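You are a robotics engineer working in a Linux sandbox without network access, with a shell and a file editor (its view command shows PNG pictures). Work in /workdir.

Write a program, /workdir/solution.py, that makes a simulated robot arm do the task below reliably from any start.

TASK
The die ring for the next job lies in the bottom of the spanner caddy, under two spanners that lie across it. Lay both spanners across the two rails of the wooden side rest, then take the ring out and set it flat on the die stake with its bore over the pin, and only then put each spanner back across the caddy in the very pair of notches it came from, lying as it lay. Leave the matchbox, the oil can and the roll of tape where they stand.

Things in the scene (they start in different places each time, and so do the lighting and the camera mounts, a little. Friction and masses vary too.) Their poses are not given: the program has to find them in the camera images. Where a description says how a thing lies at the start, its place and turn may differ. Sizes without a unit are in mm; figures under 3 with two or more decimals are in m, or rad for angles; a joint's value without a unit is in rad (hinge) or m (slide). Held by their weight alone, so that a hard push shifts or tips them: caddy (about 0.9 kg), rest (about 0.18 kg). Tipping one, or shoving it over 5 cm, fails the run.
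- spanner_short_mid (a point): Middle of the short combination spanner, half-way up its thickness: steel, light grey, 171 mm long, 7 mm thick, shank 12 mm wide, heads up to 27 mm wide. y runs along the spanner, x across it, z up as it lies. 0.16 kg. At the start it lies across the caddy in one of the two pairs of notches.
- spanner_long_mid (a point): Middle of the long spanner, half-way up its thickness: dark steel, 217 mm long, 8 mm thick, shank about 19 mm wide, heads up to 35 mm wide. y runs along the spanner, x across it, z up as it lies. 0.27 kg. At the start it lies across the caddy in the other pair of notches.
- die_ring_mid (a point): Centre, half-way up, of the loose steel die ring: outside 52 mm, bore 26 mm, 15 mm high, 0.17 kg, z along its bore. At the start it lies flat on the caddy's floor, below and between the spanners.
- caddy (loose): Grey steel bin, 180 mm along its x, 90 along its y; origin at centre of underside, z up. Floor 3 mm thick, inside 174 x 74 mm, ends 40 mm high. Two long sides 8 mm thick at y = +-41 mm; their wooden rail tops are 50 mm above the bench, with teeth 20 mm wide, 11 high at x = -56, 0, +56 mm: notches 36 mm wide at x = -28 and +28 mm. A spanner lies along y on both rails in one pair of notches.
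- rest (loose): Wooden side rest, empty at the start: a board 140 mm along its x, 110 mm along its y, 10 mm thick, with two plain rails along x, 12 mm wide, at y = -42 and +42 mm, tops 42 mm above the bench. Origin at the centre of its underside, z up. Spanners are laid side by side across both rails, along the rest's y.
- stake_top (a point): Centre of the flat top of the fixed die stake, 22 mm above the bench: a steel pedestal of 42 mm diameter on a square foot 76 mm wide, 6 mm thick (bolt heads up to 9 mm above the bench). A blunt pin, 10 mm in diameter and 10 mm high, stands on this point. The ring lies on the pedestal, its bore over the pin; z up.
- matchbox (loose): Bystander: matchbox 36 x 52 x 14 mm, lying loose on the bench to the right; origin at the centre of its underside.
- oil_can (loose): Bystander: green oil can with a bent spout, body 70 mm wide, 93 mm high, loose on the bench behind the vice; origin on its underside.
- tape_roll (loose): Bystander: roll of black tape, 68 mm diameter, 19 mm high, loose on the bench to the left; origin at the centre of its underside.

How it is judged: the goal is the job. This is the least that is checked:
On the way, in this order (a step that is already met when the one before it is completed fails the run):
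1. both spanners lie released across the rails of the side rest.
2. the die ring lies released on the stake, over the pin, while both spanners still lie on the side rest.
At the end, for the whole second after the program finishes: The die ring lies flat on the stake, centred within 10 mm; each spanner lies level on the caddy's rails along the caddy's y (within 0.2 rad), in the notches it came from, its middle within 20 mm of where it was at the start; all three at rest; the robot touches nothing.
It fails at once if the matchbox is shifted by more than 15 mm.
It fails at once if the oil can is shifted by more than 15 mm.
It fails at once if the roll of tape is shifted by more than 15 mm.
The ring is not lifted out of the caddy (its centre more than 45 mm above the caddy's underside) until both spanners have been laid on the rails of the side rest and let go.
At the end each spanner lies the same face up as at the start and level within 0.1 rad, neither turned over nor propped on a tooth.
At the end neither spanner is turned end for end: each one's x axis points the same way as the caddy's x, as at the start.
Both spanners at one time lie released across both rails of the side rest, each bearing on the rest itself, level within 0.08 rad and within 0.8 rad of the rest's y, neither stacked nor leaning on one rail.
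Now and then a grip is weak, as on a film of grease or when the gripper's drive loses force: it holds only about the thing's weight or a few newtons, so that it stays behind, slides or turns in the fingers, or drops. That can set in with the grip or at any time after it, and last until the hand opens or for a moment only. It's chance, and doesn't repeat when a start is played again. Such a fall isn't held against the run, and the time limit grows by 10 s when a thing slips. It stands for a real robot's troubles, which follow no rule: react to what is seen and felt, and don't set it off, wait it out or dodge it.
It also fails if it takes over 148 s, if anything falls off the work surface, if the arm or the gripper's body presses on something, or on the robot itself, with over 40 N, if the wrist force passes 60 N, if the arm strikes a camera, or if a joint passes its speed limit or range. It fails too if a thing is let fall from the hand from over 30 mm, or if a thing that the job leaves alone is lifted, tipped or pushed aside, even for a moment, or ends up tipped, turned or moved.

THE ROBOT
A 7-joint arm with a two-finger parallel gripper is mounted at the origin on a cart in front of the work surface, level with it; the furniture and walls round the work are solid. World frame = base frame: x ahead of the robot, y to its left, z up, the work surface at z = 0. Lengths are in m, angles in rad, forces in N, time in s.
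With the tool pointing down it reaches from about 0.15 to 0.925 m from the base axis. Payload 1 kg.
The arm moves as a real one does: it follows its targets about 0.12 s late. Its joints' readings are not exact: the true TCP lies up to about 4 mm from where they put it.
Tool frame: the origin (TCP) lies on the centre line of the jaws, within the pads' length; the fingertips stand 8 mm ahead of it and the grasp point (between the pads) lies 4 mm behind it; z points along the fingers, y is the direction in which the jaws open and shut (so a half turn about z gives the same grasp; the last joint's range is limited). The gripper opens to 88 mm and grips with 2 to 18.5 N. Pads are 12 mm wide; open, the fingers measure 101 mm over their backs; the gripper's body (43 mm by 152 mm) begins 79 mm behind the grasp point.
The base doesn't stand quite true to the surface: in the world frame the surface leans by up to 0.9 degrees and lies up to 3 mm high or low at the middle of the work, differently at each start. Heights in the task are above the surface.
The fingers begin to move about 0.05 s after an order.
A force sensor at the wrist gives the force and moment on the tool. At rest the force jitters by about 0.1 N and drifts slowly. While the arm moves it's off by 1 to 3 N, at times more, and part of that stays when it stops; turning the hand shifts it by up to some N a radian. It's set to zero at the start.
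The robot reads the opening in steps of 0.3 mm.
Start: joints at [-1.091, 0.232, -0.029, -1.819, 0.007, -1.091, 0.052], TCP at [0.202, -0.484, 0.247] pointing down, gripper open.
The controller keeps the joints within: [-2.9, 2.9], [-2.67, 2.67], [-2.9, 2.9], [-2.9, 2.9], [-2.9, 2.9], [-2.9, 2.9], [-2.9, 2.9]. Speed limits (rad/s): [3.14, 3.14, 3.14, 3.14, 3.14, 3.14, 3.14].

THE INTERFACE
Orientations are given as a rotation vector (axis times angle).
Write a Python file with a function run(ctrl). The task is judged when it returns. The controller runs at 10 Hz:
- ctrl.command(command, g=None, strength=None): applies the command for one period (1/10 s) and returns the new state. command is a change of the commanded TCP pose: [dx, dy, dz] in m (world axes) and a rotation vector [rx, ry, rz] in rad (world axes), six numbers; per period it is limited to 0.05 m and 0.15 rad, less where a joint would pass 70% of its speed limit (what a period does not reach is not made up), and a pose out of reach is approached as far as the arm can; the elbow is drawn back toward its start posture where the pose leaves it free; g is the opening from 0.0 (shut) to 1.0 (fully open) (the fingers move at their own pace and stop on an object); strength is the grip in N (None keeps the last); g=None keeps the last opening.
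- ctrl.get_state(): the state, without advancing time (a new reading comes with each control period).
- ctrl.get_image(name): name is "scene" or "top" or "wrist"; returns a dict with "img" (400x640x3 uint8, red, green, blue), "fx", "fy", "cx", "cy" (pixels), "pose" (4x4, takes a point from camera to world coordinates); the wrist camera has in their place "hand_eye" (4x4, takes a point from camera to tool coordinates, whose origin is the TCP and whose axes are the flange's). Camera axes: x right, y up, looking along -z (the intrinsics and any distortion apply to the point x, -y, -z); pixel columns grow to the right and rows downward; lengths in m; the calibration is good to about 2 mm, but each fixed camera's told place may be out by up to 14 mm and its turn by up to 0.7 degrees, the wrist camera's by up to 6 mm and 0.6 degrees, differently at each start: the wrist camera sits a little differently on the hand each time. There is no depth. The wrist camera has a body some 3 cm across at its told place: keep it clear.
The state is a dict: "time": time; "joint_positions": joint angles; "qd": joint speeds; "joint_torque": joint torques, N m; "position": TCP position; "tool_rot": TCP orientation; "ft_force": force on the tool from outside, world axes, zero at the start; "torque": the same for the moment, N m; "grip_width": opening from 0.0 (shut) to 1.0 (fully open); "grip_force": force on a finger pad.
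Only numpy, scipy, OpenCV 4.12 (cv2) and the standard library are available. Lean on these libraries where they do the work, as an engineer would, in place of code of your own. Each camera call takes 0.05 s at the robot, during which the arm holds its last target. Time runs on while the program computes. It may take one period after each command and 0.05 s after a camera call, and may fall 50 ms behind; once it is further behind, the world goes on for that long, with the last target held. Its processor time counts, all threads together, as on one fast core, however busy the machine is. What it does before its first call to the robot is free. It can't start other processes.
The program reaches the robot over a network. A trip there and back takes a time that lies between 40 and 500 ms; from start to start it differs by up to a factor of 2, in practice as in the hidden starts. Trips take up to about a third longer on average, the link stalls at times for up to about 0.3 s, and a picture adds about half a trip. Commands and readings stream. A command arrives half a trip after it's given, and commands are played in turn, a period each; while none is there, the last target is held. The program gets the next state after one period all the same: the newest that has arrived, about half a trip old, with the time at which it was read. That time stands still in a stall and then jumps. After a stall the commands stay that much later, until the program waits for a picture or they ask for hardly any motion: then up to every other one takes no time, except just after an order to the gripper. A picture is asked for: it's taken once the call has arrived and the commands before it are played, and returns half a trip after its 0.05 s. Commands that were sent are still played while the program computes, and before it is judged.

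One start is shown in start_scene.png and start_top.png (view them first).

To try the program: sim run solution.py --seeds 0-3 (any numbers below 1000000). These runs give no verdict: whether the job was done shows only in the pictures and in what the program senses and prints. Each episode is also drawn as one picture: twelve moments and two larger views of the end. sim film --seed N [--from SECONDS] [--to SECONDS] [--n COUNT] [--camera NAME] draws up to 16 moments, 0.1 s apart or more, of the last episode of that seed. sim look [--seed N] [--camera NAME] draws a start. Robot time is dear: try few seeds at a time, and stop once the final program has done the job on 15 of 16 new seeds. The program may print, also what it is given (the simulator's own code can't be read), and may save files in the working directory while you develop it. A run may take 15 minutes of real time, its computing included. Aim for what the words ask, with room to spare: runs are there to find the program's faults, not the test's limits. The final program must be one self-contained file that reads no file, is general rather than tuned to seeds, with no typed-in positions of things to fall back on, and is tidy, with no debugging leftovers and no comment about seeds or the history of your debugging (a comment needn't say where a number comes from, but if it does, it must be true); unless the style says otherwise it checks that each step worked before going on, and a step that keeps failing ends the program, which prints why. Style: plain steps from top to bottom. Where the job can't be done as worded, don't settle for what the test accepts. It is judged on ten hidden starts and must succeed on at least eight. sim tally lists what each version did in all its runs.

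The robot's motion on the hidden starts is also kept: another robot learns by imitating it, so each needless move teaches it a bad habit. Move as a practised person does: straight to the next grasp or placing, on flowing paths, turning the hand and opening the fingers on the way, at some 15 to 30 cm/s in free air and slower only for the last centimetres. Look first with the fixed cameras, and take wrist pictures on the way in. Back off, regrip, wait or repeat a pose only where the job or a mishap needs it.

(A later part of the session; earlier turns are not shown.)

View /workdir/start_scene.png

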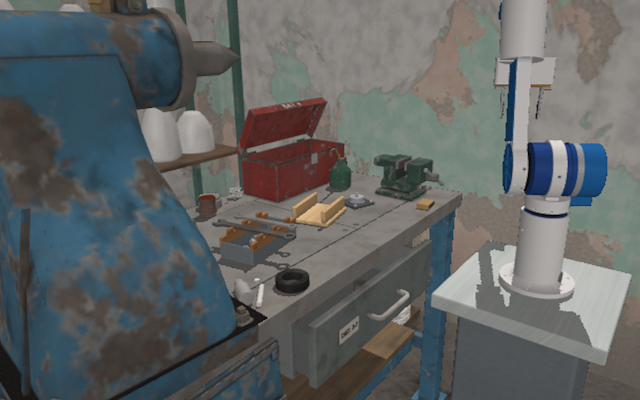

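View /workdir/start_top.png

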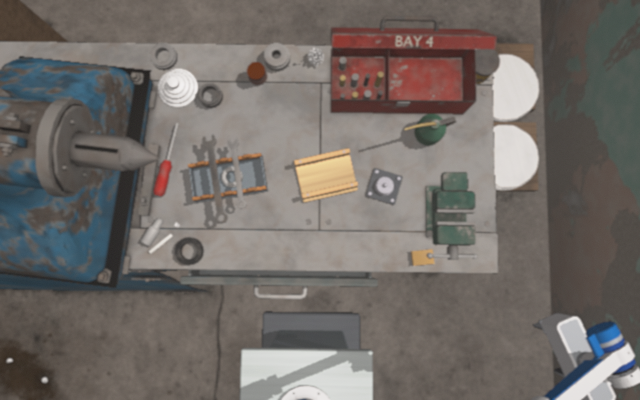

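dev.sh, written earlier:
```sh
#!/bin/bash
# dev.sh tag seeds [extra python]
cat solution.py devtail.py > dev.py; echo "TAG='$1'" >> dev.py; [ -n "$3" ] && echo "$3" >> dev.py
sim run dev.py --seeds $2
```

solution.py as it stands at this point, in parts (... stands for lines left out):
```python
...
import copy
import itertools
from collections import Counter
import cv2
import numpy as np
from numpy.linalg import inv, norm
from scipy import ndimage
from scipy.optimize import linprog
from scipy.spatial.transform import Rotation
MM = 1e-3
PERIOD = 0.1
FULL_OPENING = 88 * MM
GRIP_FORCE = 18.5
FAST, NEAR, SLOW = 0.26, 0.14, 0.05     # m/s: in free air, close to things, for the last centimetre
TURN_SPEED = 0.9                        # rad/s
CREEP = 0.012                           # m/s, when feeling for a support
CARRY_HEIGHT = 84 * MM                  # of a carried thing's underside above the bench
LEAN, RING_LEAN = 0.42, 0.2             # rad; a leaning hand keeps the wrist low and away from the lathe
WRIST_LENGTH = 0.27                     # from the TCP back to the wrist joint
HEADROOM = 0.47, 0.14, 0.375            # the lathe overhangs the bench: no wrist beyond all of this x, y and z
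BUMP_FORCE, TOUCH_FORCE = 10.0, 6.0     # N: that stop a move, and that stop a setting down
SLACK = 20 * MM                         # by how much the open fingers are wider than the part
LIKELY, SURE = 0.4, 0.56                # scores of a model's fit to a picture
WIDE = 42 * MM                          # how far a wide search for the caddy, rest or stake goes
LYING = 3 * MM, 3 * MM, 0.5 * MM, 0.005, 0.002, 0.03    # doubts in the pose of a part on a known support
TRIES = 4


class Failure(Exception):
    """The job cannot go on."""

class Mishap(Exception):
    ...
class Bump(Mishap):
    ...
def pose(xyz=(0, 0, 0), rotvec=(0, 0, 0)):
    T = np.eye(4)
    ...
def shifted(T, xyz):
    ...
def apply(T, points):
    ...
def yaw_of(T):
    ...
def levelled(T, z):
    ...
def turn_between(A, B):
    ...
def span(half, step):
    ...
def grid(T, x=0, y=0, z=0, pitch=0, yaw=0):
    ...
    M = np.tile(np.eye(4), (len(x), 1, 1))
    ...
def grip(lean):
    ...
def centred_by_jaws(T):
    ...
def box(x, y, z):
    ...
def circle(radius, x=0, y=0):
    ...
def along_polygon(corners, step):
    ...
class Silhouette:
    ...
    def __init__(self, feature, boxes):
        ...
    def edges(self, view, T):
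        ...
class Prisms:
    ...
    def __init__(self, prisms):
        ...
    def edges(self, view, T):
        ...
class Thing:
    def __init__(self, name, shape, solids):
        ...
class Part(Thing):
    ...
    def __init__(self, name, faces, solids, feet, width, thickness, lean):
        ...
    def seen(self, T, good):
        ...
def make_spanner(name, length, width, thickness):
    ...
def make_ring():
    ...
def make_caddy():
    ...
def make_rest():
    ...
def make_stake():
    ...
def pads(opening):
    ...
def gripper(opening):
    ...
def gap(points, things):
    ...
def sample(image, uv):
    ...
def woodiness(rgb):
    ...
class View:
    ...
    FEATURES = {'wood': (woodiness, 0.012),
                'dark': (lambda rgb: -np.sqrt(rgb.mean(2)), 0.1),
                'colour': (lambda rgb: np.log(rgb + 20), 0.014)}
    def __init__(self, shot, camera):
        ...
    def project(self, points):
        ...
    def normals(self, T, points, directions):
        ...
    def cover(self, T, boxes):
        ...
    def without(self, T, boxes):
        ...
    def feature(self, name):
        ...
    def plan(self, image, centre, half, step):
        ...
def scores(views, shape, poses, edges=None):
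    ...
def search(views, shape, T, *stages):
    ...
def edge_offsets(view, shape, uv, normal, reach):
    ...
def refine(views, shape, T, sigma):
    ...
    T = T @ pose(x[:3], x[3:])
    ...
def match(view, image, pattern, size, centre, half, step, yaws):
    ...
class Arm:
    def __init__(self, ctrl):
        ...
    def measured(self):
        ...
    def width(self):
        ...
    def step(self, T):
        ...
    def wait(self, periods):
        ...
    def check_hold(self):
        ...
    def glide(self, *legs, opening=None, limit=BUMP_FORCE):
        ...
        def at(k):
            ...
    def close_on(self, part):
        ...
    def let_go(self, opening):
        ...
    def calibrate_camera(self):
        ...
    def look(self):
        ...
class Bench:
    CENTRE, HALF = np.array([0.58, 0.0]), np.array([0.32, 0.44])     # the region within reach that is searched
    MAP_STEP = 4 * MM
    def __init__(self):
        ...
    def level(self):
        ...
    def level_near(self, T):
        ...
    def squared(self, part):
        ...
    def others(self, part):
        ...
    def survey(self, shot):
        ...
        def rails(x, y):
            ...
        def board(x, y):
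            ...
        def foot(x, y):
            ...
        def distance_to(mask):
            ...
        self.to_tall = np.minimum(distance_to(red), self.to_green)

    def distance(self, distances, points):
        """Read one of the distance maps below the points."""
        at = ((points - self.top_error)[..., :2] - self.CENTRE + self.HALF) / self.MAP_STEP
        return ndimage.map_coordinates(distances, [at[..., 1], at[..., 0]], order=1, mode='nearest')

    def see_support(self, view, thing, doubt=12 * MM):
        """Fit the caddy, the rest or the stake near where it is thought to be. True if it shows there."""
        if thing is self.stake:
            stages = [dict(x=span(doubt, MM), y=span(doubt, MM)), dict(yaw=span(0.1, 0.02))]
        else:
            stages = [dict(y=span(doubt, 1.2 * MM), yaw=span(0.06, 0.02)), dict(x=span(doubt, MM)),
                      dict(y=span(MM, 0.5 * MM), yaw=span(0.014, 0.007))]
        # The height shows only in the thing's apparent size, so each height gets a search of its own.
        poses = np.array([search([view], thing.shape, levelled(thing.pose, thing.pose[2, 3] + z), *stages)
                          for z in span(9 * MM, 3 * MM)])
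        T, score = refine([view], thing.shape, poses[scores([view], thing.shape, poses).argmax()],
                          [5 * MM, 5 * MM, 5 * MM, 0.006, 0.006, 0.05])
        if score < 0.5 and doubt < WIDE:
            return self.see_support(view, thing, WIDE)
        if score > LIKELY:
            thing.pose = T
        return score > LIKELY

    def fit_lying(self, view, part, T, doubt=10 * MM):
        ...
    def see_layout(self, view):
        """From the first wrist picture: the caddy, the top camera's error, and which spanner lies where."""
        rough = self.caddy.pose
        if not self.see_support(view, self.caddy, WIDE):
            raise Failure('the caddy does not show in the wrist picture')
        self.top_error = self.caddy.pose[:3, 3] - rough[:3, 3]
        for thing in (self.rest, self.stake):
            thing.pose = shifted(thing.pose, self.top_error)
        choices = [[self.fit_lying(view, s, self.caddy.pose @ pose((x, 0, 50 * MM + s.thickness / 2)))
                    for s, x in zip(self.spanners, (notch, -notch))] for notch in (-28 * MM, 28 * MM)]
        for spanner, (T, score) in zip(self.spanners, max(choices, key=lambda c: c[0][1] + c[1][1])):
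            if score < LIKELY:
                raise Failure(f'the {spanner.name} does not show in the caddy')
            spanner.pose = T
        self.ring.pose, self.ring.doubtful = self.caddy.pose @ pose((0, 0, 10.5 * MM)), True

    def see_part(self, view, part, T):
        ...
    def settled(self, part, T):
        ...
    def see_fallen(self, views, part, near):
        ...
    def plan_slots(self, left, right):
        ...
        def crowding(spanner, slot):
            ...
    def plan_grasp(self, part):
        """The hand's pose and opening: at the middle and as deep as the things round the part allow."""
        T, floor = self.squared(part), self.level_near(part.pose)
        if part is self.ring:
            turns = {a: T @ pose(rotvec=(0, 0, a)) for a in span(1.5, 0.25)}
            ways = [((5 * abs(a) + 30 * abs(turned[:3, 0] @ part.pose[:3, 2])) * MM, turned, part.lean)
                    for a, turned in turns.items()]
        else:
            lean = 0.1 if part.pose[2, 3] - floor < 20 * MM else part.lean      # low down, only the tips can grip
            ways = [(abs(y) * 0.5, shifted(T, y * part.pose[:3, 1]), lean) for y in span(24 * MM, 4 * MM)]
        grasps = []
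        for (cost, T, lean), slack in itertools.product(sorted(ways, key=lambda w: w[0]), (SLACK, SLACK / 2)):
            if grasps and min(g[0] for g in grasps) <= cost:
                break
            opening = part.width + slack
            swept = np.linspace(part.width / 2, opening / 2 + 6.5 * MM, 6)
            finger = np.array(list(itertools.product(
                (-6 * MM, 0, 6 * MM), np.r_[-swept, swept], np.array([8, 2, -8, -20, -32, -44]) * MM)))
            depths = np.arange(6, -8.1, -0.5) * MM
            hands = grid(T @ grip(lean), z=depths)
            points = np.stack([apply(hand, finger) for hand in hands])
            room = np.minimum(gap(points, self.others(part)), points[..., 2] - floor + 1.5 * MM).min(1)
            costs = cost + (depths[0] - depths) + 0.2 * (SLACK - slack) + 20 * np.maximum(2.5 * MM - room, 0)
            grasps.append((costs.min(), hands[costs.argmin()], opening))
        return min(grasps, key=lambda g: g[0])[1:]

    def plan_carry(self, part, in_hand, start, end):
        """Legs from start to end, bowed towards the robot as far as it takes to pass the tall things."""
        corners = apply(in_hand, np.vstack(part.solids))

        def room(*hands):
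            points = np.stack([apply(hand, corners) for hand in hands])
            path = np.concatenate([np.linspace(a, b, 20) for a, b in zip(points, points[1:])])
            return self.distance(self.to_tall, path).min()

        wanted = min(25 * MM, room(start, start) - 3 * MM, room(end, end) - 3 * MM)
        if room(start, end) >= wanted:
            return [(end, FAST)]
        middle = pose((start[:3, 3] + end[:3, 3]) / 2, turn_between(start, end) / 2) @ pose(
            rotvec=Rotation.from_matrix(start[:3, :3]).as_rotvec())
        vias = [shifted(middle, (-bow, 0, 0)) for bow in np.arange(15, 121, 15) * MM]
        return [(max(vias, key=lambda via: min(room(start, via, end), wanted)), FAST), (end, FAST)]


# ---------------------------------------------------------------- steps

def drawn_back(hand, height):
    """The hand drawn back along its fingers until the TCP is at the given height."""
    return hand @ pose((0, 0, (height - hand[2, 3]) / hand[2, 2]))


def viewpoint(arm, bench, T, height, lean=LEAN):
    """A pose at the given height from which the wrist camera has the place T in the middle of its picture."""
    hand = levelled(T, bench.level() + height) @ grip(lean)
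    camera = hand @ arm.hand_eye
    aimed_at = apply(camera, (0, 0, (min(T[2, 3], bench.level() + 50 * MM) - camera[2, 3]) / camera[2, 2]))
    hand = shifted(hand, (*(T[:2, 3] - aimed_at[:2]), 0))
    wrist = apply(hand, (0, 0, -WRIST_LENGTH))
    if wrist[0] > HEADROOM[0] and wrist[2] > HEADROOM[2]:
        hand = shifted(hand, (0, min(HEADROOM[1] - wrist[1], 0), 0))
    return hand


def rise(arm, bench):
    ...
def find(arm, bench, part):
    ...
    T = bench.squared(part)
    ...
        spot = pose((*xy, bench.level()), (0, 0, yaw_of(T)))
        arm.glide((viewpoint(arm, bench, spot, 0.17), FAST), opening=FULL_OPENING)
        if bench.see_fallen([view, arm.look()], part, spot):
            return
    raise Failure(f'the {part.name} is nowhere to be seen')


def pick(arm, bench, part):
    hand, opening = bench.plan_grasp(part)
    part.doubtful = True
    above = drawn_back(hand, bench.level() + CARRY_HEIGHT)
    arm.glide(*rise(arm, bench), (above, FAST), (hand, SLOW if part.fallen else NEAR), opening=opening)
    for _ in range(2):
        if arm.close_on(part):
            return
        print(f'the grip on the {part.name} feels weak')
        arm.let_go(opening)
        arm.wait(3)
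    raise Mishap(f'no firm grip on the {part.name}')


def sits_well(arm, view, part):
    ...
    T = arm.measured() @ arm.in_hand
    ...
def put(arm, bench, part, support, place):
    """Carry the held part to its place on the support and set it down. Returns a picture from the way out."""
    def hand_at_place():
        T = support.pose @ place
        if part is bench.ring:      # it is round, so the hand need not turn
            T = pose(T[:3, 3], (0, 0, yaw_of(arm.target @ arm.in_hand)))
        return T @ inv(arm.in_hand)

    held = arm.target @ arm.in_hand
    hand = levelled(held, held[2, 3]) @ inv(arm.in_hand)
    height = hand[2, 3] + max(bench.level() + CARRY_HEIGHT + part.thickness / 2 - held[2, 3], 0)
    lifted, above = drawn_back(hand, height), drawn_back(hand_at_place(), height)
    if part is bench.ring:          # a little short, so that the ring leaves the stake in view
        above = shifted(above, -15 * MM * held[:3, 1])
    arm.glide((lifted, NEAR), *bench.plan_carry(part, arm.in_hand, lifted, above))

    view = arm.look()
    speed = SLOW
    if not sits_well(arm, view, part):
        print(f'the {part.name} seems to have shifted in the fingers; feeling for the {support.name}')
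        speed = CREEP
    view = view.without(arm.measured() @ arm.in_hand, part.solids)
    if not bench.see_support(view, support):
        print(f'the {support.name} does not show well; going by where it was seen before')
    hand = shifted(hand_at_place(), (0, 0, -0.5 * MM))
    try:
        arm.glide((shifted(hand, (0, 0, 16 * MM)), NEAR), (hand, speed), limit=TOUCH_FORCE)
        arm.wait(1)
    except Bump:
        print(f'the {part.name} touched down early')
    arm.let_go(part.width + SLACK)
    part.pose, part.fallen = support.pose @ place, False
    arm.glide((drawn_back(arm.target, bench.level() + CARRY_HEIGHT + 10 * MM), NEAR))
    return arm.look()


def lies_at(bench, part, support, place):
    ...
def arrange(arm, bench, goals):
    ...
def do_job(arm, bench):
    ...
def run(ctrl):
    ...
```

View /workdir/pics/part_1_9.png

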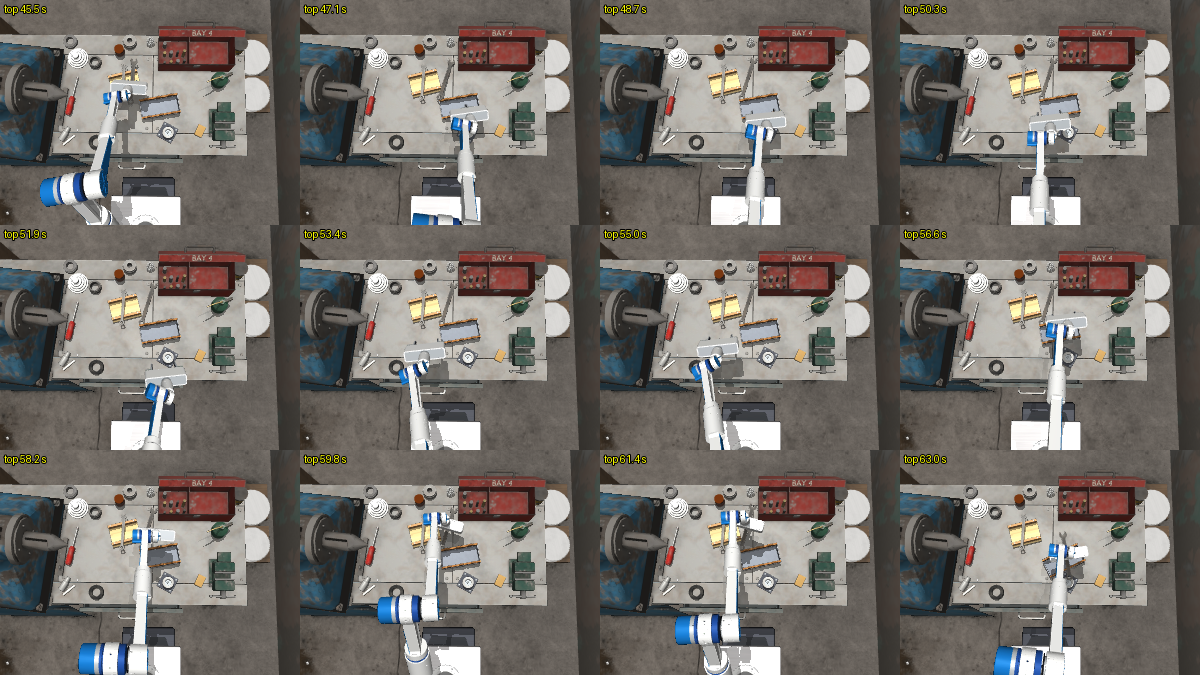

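```bash
cd /workdir && sim film --seed 9 --from 60.7 --to 62.2 --n 6 --camera scene
```

```text
picture: /workdir/pics/part_2_9.png
```

View /workdir/pics/part_2_9.png

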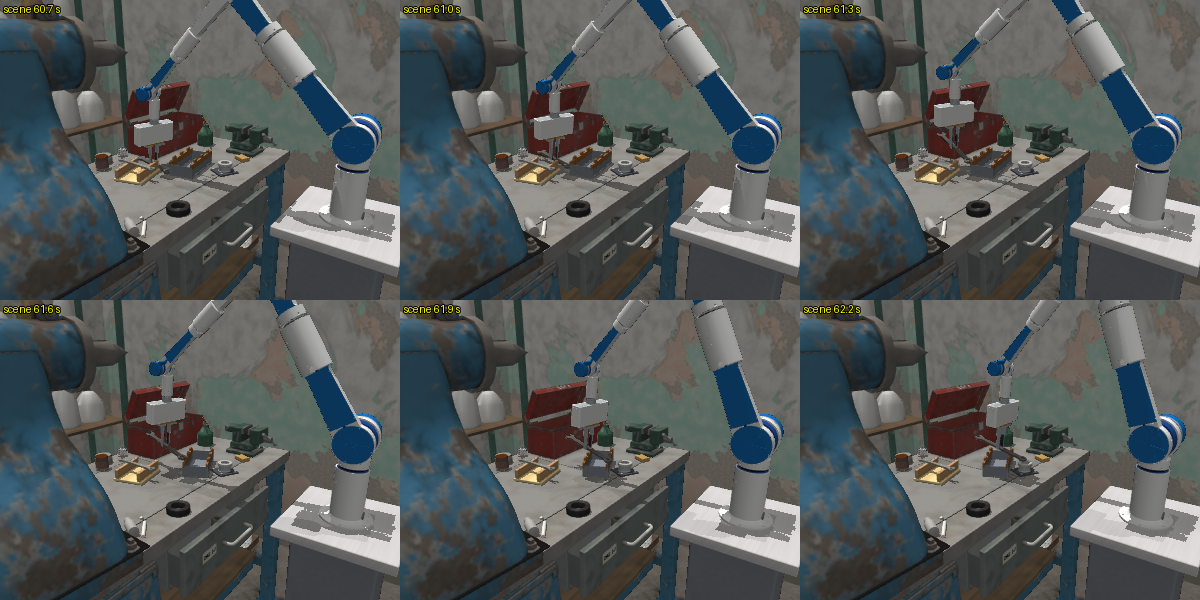

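```bash
cd /workdir && cat show.py t15.py; python3 - <<'E'
import pickle,numpy as np
np.set_printoptions(precision=1,suppress=True,linewidth=190)
L,S,F=pickle.load(open('d/r_f_917_176.pkl','rb'))
for i,s in enumerate(S):
    if 45<s[2]['time']<66:
        fs=[f for f in F if f[0]==i]
        print(i,'%.1f'%s[2]['time'],len(fs))
        for f in sorted(fs,key=lambda f:-f[4])[:3]: print('   ',f[1],f[3][:3,3]*1000,'yaw %.2f'%np.arctan2(f[3][1,0],f[3][0,0]),'tilt %.2f'%f[3][2,1],'%.2f'%f[4])
E
```

```text
from solution import *
import pickle,sys
np.set_printoptions(precision=1,suppress=True,linewidth=170)
L,S,F=pickle.load(open(sys.argv[1],'rb'));b=Bench();th={t.name:t for t in b.supports+b.spanners+[b.ring]}
ims=[]
for k,(n,shot,st,i) in enumerate(S):
    if k<2: continue
    a=np.uint8(255*(shot['img'][...,::-1]/255.)**.8).copy();fs=[f for f in F if f[0]==k]
    print('--',k,round(st['time'],1),'cpu',round(L[i][3],2) if i<len(L) else '')
    best={}
    for f in [f for f in fs if f[1]!='pads']:
        if f[1] not in best or f[4]>best[f[1]][4]: best[f[1]]=f
    for _,name,T0,T,sc,cam in (fs if len(fs)<8 else sorted(fs,key=lambda f:-f[4])[:5]):
        print('   ',name.ljust(14),'%.2f'%sc,T[:3,3]*1000,Rotation.from_matrix(T[:3,:3]).as_euler('xyz')*1000,'moved',(inv(T0)@T)[:3,3]*1000)
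    for _,name,T0,T,sc,cam in best.values():
        v=View(shot,cam)
        for u in v.project(apply(T,th[name].shape.edges(v,T)[0])):
            if abs(u).max()<3000: cv2.circle(a,tuple(np.int32(u*8)),7,(0,0,255) if name in('caddy','side rest','die stake') else (0,255,0),-1,cv2.LINE_AA,3)
    cv2.putText(a,'%d t=%.1f'%(k,st['time']),(5,20),0,.6,(255,255,0),2);ims.append(a)
while len(ims)%3: ims.append(ims[0]*0)
cv2.imwrite('m.png',np.vstack([np.hstack(ims[i:i+3]) for i in range(0,len(ims),3)]))
from solution import *
import pickle,glob,time
np.set_printoptions(precision=1,suppress=True,linewidth=200)
for f in sorted(glob.glob('d/r_[de]_*')):
    L,S,F=pickle.load(open(f,'rb'));b=Bench();th={t.name:t for t in b.supports+b.spanners+[b.ring]}
    for x in F:
        if x[1] in th and th[x[1]].pose is None and x[4]>.6: th[x[1]].pose=x[3]
    for k in range(len(S)):
        fs=[x for x in F if x[0]==k]
        if len(fs)<10:
            for x in fs:
                if x[1] in th and x[4]>.6: th[x[1]].pose=x[3]
            continue
        p=th[fs[0][1]];HE=inv(pose(S[k][2]['position'],S[k][2]['tool_rot']))@fs[0][5];V=[]
        for j in(k-1,k):
            st=S[j][2];H=pose(st['position'],st['tool_rot']);V.append(View(S[j][1],H@HE).without(H,gripper(st['grip_width']*.088)))
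        old=max(fs,key=lambda x:x[4]);p.pose=shifted(levelled(old[3],.09),(.02,.05,0));t=time.process_time();ok=b.see_fallen(V,p,b.squared(p))
        print(f[-11:-4],k,p.name,ok,'%.2f'%scores(V,p.shape,p.pose[None])[0],p.pose[:3,3]*1000,p.pose[2,:2]*1000,'old %.2f'%old[4],old[3][:3,3]*1000,p.faces.index(p.shape),round(time.process_time()-t,1))
        t=time.process_time();h,o=b.plan_grasp(p);print('      grasp',(inv(p.pose)@h)[:3,3]*1000,o,round(time.process_time()-t,2))
17 48.5 1
    caddy [566.4 -56.7  -1.5] yaw -1.40 tilt -0.00 0.73
18 49.4 20
    long spanner [640.3  17.2   9.1] yaw -1.82 tilt -0.10 0.38
    long spanner [645.7  17.4   4. ] yaw -1.85 tilt -0.03 0.36
    long spanner [512.4  30.2  -3.4] yaw -1.37 tilt 0.02 0.30
19 51.3 20
    long spanner [ 436.9 -170.1    4.8] yaw -0.53 tilt 0.02 0.29
    long spanner [ 434.5 -166.6   26.3] yaw -0.57 tilt -0.22 0.28
    long spanner [ 464.7 -153.    12.6] yaw -0.55 tilt -0.07 0.28
20 53.9 20
    long spanner [653.6  16.    3.5] yaw -1.87 tilt -0.03 0.44
    long spanner [655.6  15.8   1.8] yaw -1.88 tilt 0.01 0.39
    long spanner [658.   20.9  29.8] yaw -1.87 tilt -0.03 0.37
21 56.2 20
    long spanner [707.3   4.7  -9.7] yaw -1.87 tilt 0.03 0.75
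    long spanner [704.4   1.4   2.3] yaw -1.86 tilt -0.01 0.74
    long spanner [704.7   2.    0.5] yaw -1.86 tilt 0.00 0.74
22 62.7 2
    caddy [527.3 -55.7   1.4] yaw -1.32 tilt -0.00 0.09
    caddy [558.6 -63.    4.6] yaw -1.33 tilt 0.00 0.06
23 65.8 3
    long spanner [560.  -84.8  52.5] yaw -1.40 tilt -0.00 0.75
    caddy [545.  -98.6  -5.5] yaw -1.41 tilt 0.00 0.07
    caddy [556.8 -63.9  -9.7] yaw -1.34 tilt 0.00 0.05
```

```bash
cd /workdir && cat > edit.py <<'E'
s=open('solution.py').read()
def rep(a,b):
    global s
    assert s.count(a)==1,(s.count(a),a)
    s=s.replace(a,b)
rep('''WIDE = 42 * MM                          # how far a wide search for the caddy, rest or stake goes
''','''NARROW, WIDE = (12 * MM, 0.06), (42 * MM, 0.5)      # shift and turn covered by a search for a support
''')
rep('''LEAN, RING_LEAN =''','''SAG = 40 * MM                           # added to that for a thing picked up after a fall, which may hang askew
LEAN, RING_LEAN =''')
rep('''    def see_support(self, view, thing, doubt=12 * MM):
        """Fit the caddy, the rest or the stake near where it is thought to be. True if it shows there."""
        if thing is self.stake:
            stages = [dict(x=span(doubt, MM), y=span(doubt, MM)), dict(yaw=span(0.1, 0.02))]
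        else:
            stages = [dict(y=span(doubt, 1.2 * MM), yaw=span(0.06, 0.02)), dict(x=span(doubt, MM)),
''','''    def see_support(self, view, thing, doubt=NARROW):
        """Fit the caddy, the rest or the stake near where it is thought to be. True if it shows there."""
        shift, turn = doubt
        if thing is self.stake:
            stages = [dict(x=span(shift, MM), y=span(shift, MM)), dict(yaw=span(0.1, 0.02))]
        else:
            stages = [dict(y=span(shift, 1.2 * MM), yaw=span(turn, 0.02)), dict(x=span(shift, MM)),
''')
rep("if score < 0.5 and doubt < WIDE:","if score < 0.5 and doubt != WIDE:")
rep("if not self.see_support(view, self.caddy, WIDE):","if not self.see_support(view, self.caddy, (WIDE[0], NARROW[1])):")
rep('''        """The hand's pose and opening: at the middle and as deep as the things round the part allow."""''',
'''        """The hand's pose, at the middle and as deep as the things round the part allow, the opening,
        and the room that the fingers have."""''')
rep('''            grasps.append((costs.min(), hands[costs.argmin()], opening))''','''            grasps.append((costs.min(), hands[costs.argmin()], opening, room[costs.argmin()]))''')
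rep('''        middle = pose((start[:3, 3] + end[:3, 3]) / 2, turn_between(start, end) / 2) @ pose(
            rotvec=Rotation.from_matrix(start[:3, :3]).as_rotvec())
''','''        middle = pose(rotvec=turn_between(start, end) / 2) @ start
        middle[:3, 3] = (start[:3, 3] + end[:3, 3]) / 2
''')
rep('''def viewpoint(''','''def overrun(hand):
    """How far to the right the hand must go to keep the wrist away from the lathe."""
    beyond = apply(hand, (0, 0, -WRIST_LENGTH)) - HEADROOM
    return beyond[1] if beyond.min() > 0 else 0


def viewpoint(''')
rep('''    wrist = apply(hand, (0, 0, -WRIST_LENGTH))
    if wrist[0] > HEADROOM[0] and wrist[2] > HEADROOM[2]:
        hand = shifted(hand, (0, min(HEADROOM[1] - wrist[1], 0), 0))
    return hand
''','''    return shifted(hand, (0, -overrun(hand), 0))
''')
rep('''def pick(arm, bench, part):
    hand, opening = bench.plan_grasp(part)
''','''def slide_ring_clear(arm, bench):
    """Put the shut fingers into the ring's bore and slide it from the caddy's wall to the middle."""
    hand = bench.squared(bench.ring) @ grip(RING_LEAN) @ pose((0, 0, -5 * MM))
    way = (*(bench.caddy.pose[:2, 3] - bench.ring.pose[:2, 3]), 0)
    above = drawn_back(hand, bench.level() + CARRY_HEIGHT)
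    bench.ring.doubtful = True
    arm.glide(*rise(arm, bench), (above, FAST), (hand, SLOW), opening=0)
    arm.glide((shifted(hand, way), SLOW))
    arm.glide(*rise(arm, bench))
    bench.ring.pose = shifted(bench.ring.pose, way)


def pick(arm, bench, part):
    hand, opening, room = bench.plan_grasp(part)
    in_caddy = (abs((inv(bench.caddy.pose) @ part.pose)[:3, 3]) < np.array([87, 37, 16]) * MM).all()
    if part is bench.ring and in_caddy and room < 2 * MM:
        print('the die ring lies too near a wall to be gripped')
        slide_ring_clear(arm, bench)
        find(arm, bench, part)
        hand, opening, _ = bench.plan_grasp(part)
''')
rep('''    lifted, above = drawn_back(hand, height), drawn_back(hand_at_place(), height)
''','''    if part.fallen and not any(overrun(drawn_back(h, height + SAG)) for h in (hand, hand_at_place())):
        height += SAG
    lifted, above = drawn_back(hand, height), drawn_back(hand_at_place(), height)
''')
rep('''        print(f'the {support.name} does not show well; going by where it was seen before')
''','''        raise Mishap(f'the {support.name} does not show under the {part.name}')
''')
open('solution.py','w').write(s)
E
python3 edit.py && python3 - <<'E'
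from solution import *
import pickle,time,glob
np.set_printoptions(precision=1,suppress=True,linewidth=190)
L,S,F=pickle.load(open('d/r_f_917_176.pkl','rb'));b=Bench()
b.caddy.pose=[f for f in F if f[0]==17][0][3]
for k in (22,23):
    cam=[f for f in F if f[0]==k][0][5];st=S[k][2];H=pose(st['position'],st['tool_rot'])
    v=View(S[k][1],cam).without(H,gripper(st['grip_width']*.088));t=time.process_time()
    print(b.see_support(v,b.caddy),b.caddy.pose[:3,3]*1000,yaw_of(b.caddy.pose),scores([v],b.caddy.shape,b.caddy.pose[None]),time.process_time()-t)
# room for ring in recorded runs
for f in sorted(glob.glob('d/r_[a-f]_*')):
    L,S,F=pickle.load(open(f,'rb'));b=Bench();th={t.name:t for t in b.supports+[b.ring]}
    for x in F:
        if x[1] in th and x[4]>.56:
            th[x[1]].pose=x[3]
            if x[1]=='die ring': break
    if b.ring.pose is None: continue
    if b.stake.pose is None: b.stake.pose=pose((0,0,0))
    print(f,(inv(b.caddy.pose)@b.ring.pose)[:3,3]*1000,np.array(b.plan_grasp(b.ring)[1:])*1000)
for x in range(0,62,10):
    r=[]
    for y in (0,5,10):
        b.ring.pose=b.caddy.pose@pose((x*MM,y*MM,.0105));r.append(np.array(b.plan_grasp(b.ring)[1:])*1000)
    print(x,*r)
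E
```

```text
True [546.  -74.9  -2.5] -1.1111516816030893 [0.6] 0.7889406479999999
True [545.5 -75.   -2.6] -1.1132419250105066 [0.6] 0.10001001199999981
d/r_a_047_243.pkl [ 5.6 -2.3 11.7] [72.   2.6]
d/r_b_734_184.pkl [-3.  -0.8 11. ] [72.  3.]
d/r_b_838_464.pkl [ 2.  -0.5 10.9] [72.   2.8]
d/r_b_840_324.pkl [ 5.4 -2.1 11.4] [72.   2.8]
d/r_b_928_054.pkl [-1.6 -0.8 11.7] [72.   2.6]
d/r_c_010_103.pkl [ 2.8  0.1 10.8] [72.   2.6]
d/r_c_024_412.pkl [-5.7  1.9 10.2] [72.   2.5]
d/r_c_545_408.pkl [-2.  -3.4 10.8] [72.   2.7]
d/r_c_805_357.pkl [ 1.  -2.  10.4] [72.   2.7]
d/r_d_100_199.pkl [-7.2 -2.4  9.6] [72.   2.9]
d/r_d_811_378.pkl [-7.3  2.8 10.6] [72.  3.]
d/r_e_865_297.pkl [ 6.7  3.6 10.3] [72.   2.6]
d/r_e_873_239.pkl [-1.9  3.5 11.1] [72.   2.9]
d/r_f_641_143.pkl [-6.4 -0.4 10.5] [72.   2.8]
d/r_f_735_397.pkl [-6.5 -3.2  9.3] [72.   2.7]
d/r_f_917_176.pkl [-4.9 -5.7 10.9] [72.   2.8]
0 [72.   2.8] [72.   2.8] [72.   2.8]
10 [72.   2.8] [72.   2.8] [72.   2.8]
20 [72.   2.8] [72.   2.8] [72.   2.8]
30 [72.   2.8] [72.   2.8] [72.   2.8]
40 [72.   2.8] [72.   2.8] [72.   2.8]
50 [62.  2.] [62.   2.1] [62.   1.3]
60 [72.  0.] [72.  0.] [72.  0.]
```

```bash
cd /workdir && sed -i 's/^    finally:$/    finally:\n        _ARM.ctrl.get_image("top")/' devtail.py && ./dev.sh g 9,14 $'def INJECT(s,g,st):\n k={1:7,3:15,5:12,7:12,9:14}.get(s.n)\n if k and k<=s.since<k+2: return ((_ARM.held.width if _ARM.held else .02)+.005)/.088,st\n return g,st'
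```

```text
seed 9: ran (92.42 s, 10.51 s of it while the program computed)
  peaks (forces smoothed over 0.04 s; joint_speed as a share of its limit): {'wrist_N': 16.95, 'joint_speed': 0.67}
  printed:
    5.6 s: the short spanner slipped out of the fingers
    16.0 s: the long spanner slipped out of the fingers
    the long spanner seems to have shifted in the fingers; feeling for the side rest
    30.5 s: both spanners lie on the rest
    34.9 s: the die ring slipped out of the fingers
    the die ring touched down early
    45.8 s: the ring lies on the stake
    49.5 s: the long spanner slipped out of the fingers
    72.1 s: the short spanner slipped out of the fingers
    90.9 s: both spanners are back in their notches
      die ring: 0.9 mm from its place
      long spanner: 2.1 mm from its place
      short spanner: 8.5 mm from its place
    /workdir/d/r_g_917_176.pkl
seed 14: ran (80.03 s, 6.92 s of it while the program computed)
  peaks (forces smoothed over 0.04 s; joint_speed as a share of its limit): {'wrist_N': 7.85, 'joint_speed': 0.68}
  printed:
    5.6 s: the long spanner slipped out of the fingers
    16.5 s: the short spanner slipped out of the fingers
    26.7 s: both spanners lie on the rest
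    31.3 s: the die ring slipped out of the fingers
    the die ring lies too near a wall to be gripped
    43.3 s: the die ring slipped out of the fingers
    52.0 s: the ring lies on the stake
    55.5 s: the short spanner slipped out of the fingers
    78.5 s: both spanners are back in their notches
      die ring: 0.7 mm from its place
      short spanner: 6.6 mm from its place
      long spanner: 6.1 mm from its place
    /workdir/d/r_g_641_143.pkl
seed 9 drawn, picture: /workdir/pics/film_22_9.png
seed 14 drawn, picture: /workdir/pics/film_22_14.png
2 run
```

View /workdir/pics/film_22_9.png

```bash
cd /workdir && sim tally | tail -3; cat > diff.py <<'E'
import pickle,sys,numpy as np,cv2
rows=[]
for f in sys.argv[1:]:
    L,S,F=pickle.load(open(f,'rb'));a,b=S[0][1]['img'],S[-1][1]['img']
    d=np.clip(128+2*(b.astype(int)-a),0,255).astype(np.uint8)
    rows.append(np.hstack([cv2.resize(x[40:300,130:560,::-1],None,fx=2,fy=2,interpolation=cv2.INTER_CUBIC) for x in (b,d)]))
cv2.imwrite('a.png',np.vstack(rows))
E
python3 diff.py d/r_g_917_176.pkl d/r_g_641_143.pkl
```

View /workdir/a.png

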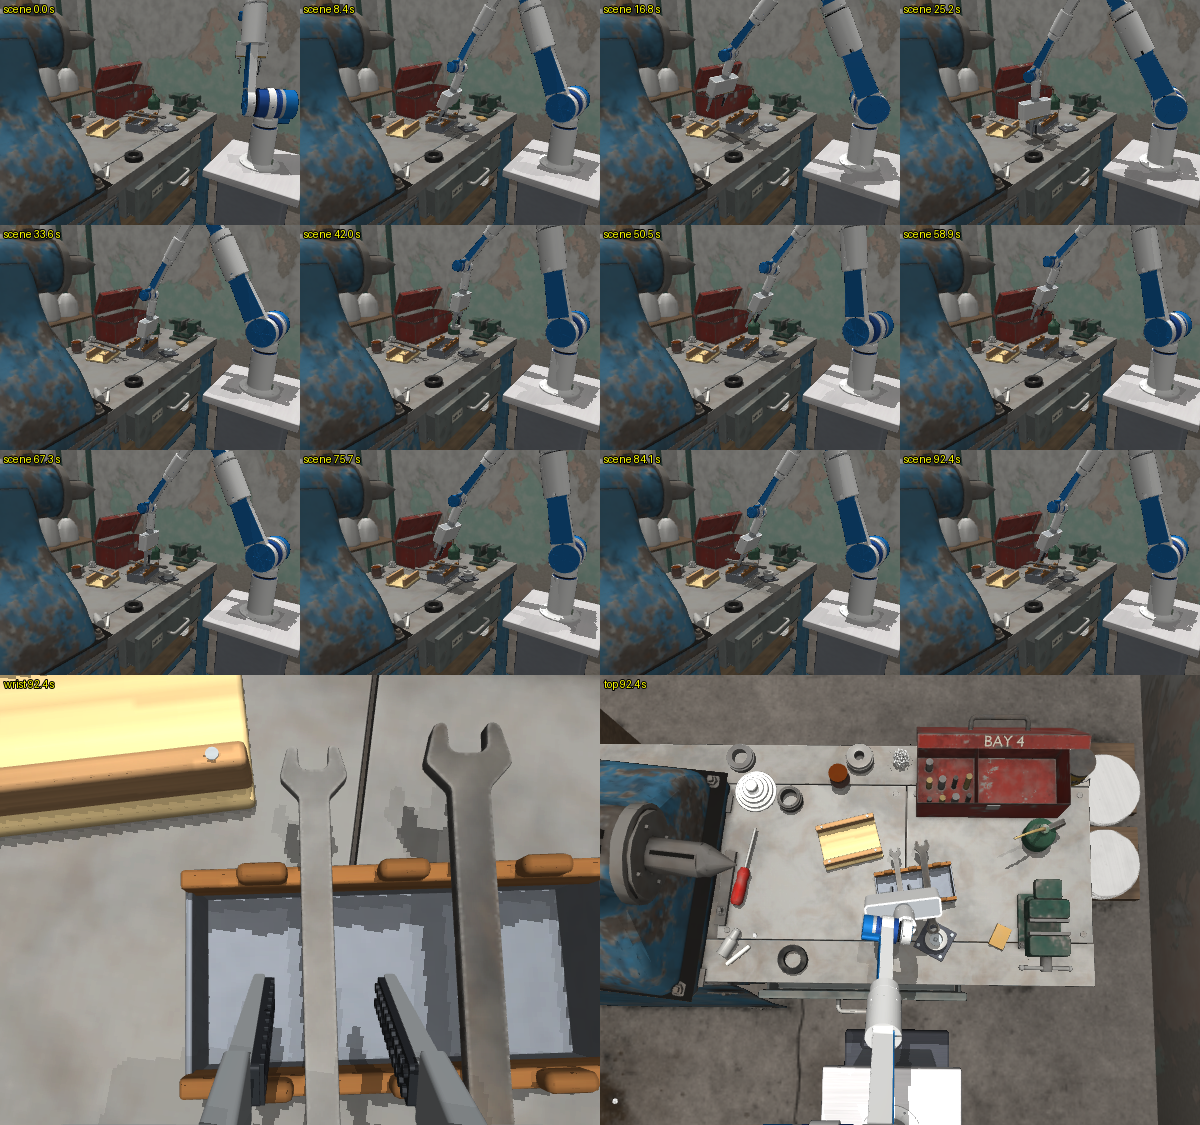

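```text
version 8, dev.py: 3 runs, on seeds 9,14,26; peak wrist force 44 N, highest fall 30 mm, largest shift of a thing to be left alone 242 mm
version 9, dev.py: 2 runs, on seeds 9,14; peak wrist force 17 N, highest fall 45 mm, largest shift of a thing to be left alone 16 mm
The program as it stands hasn't run.
```

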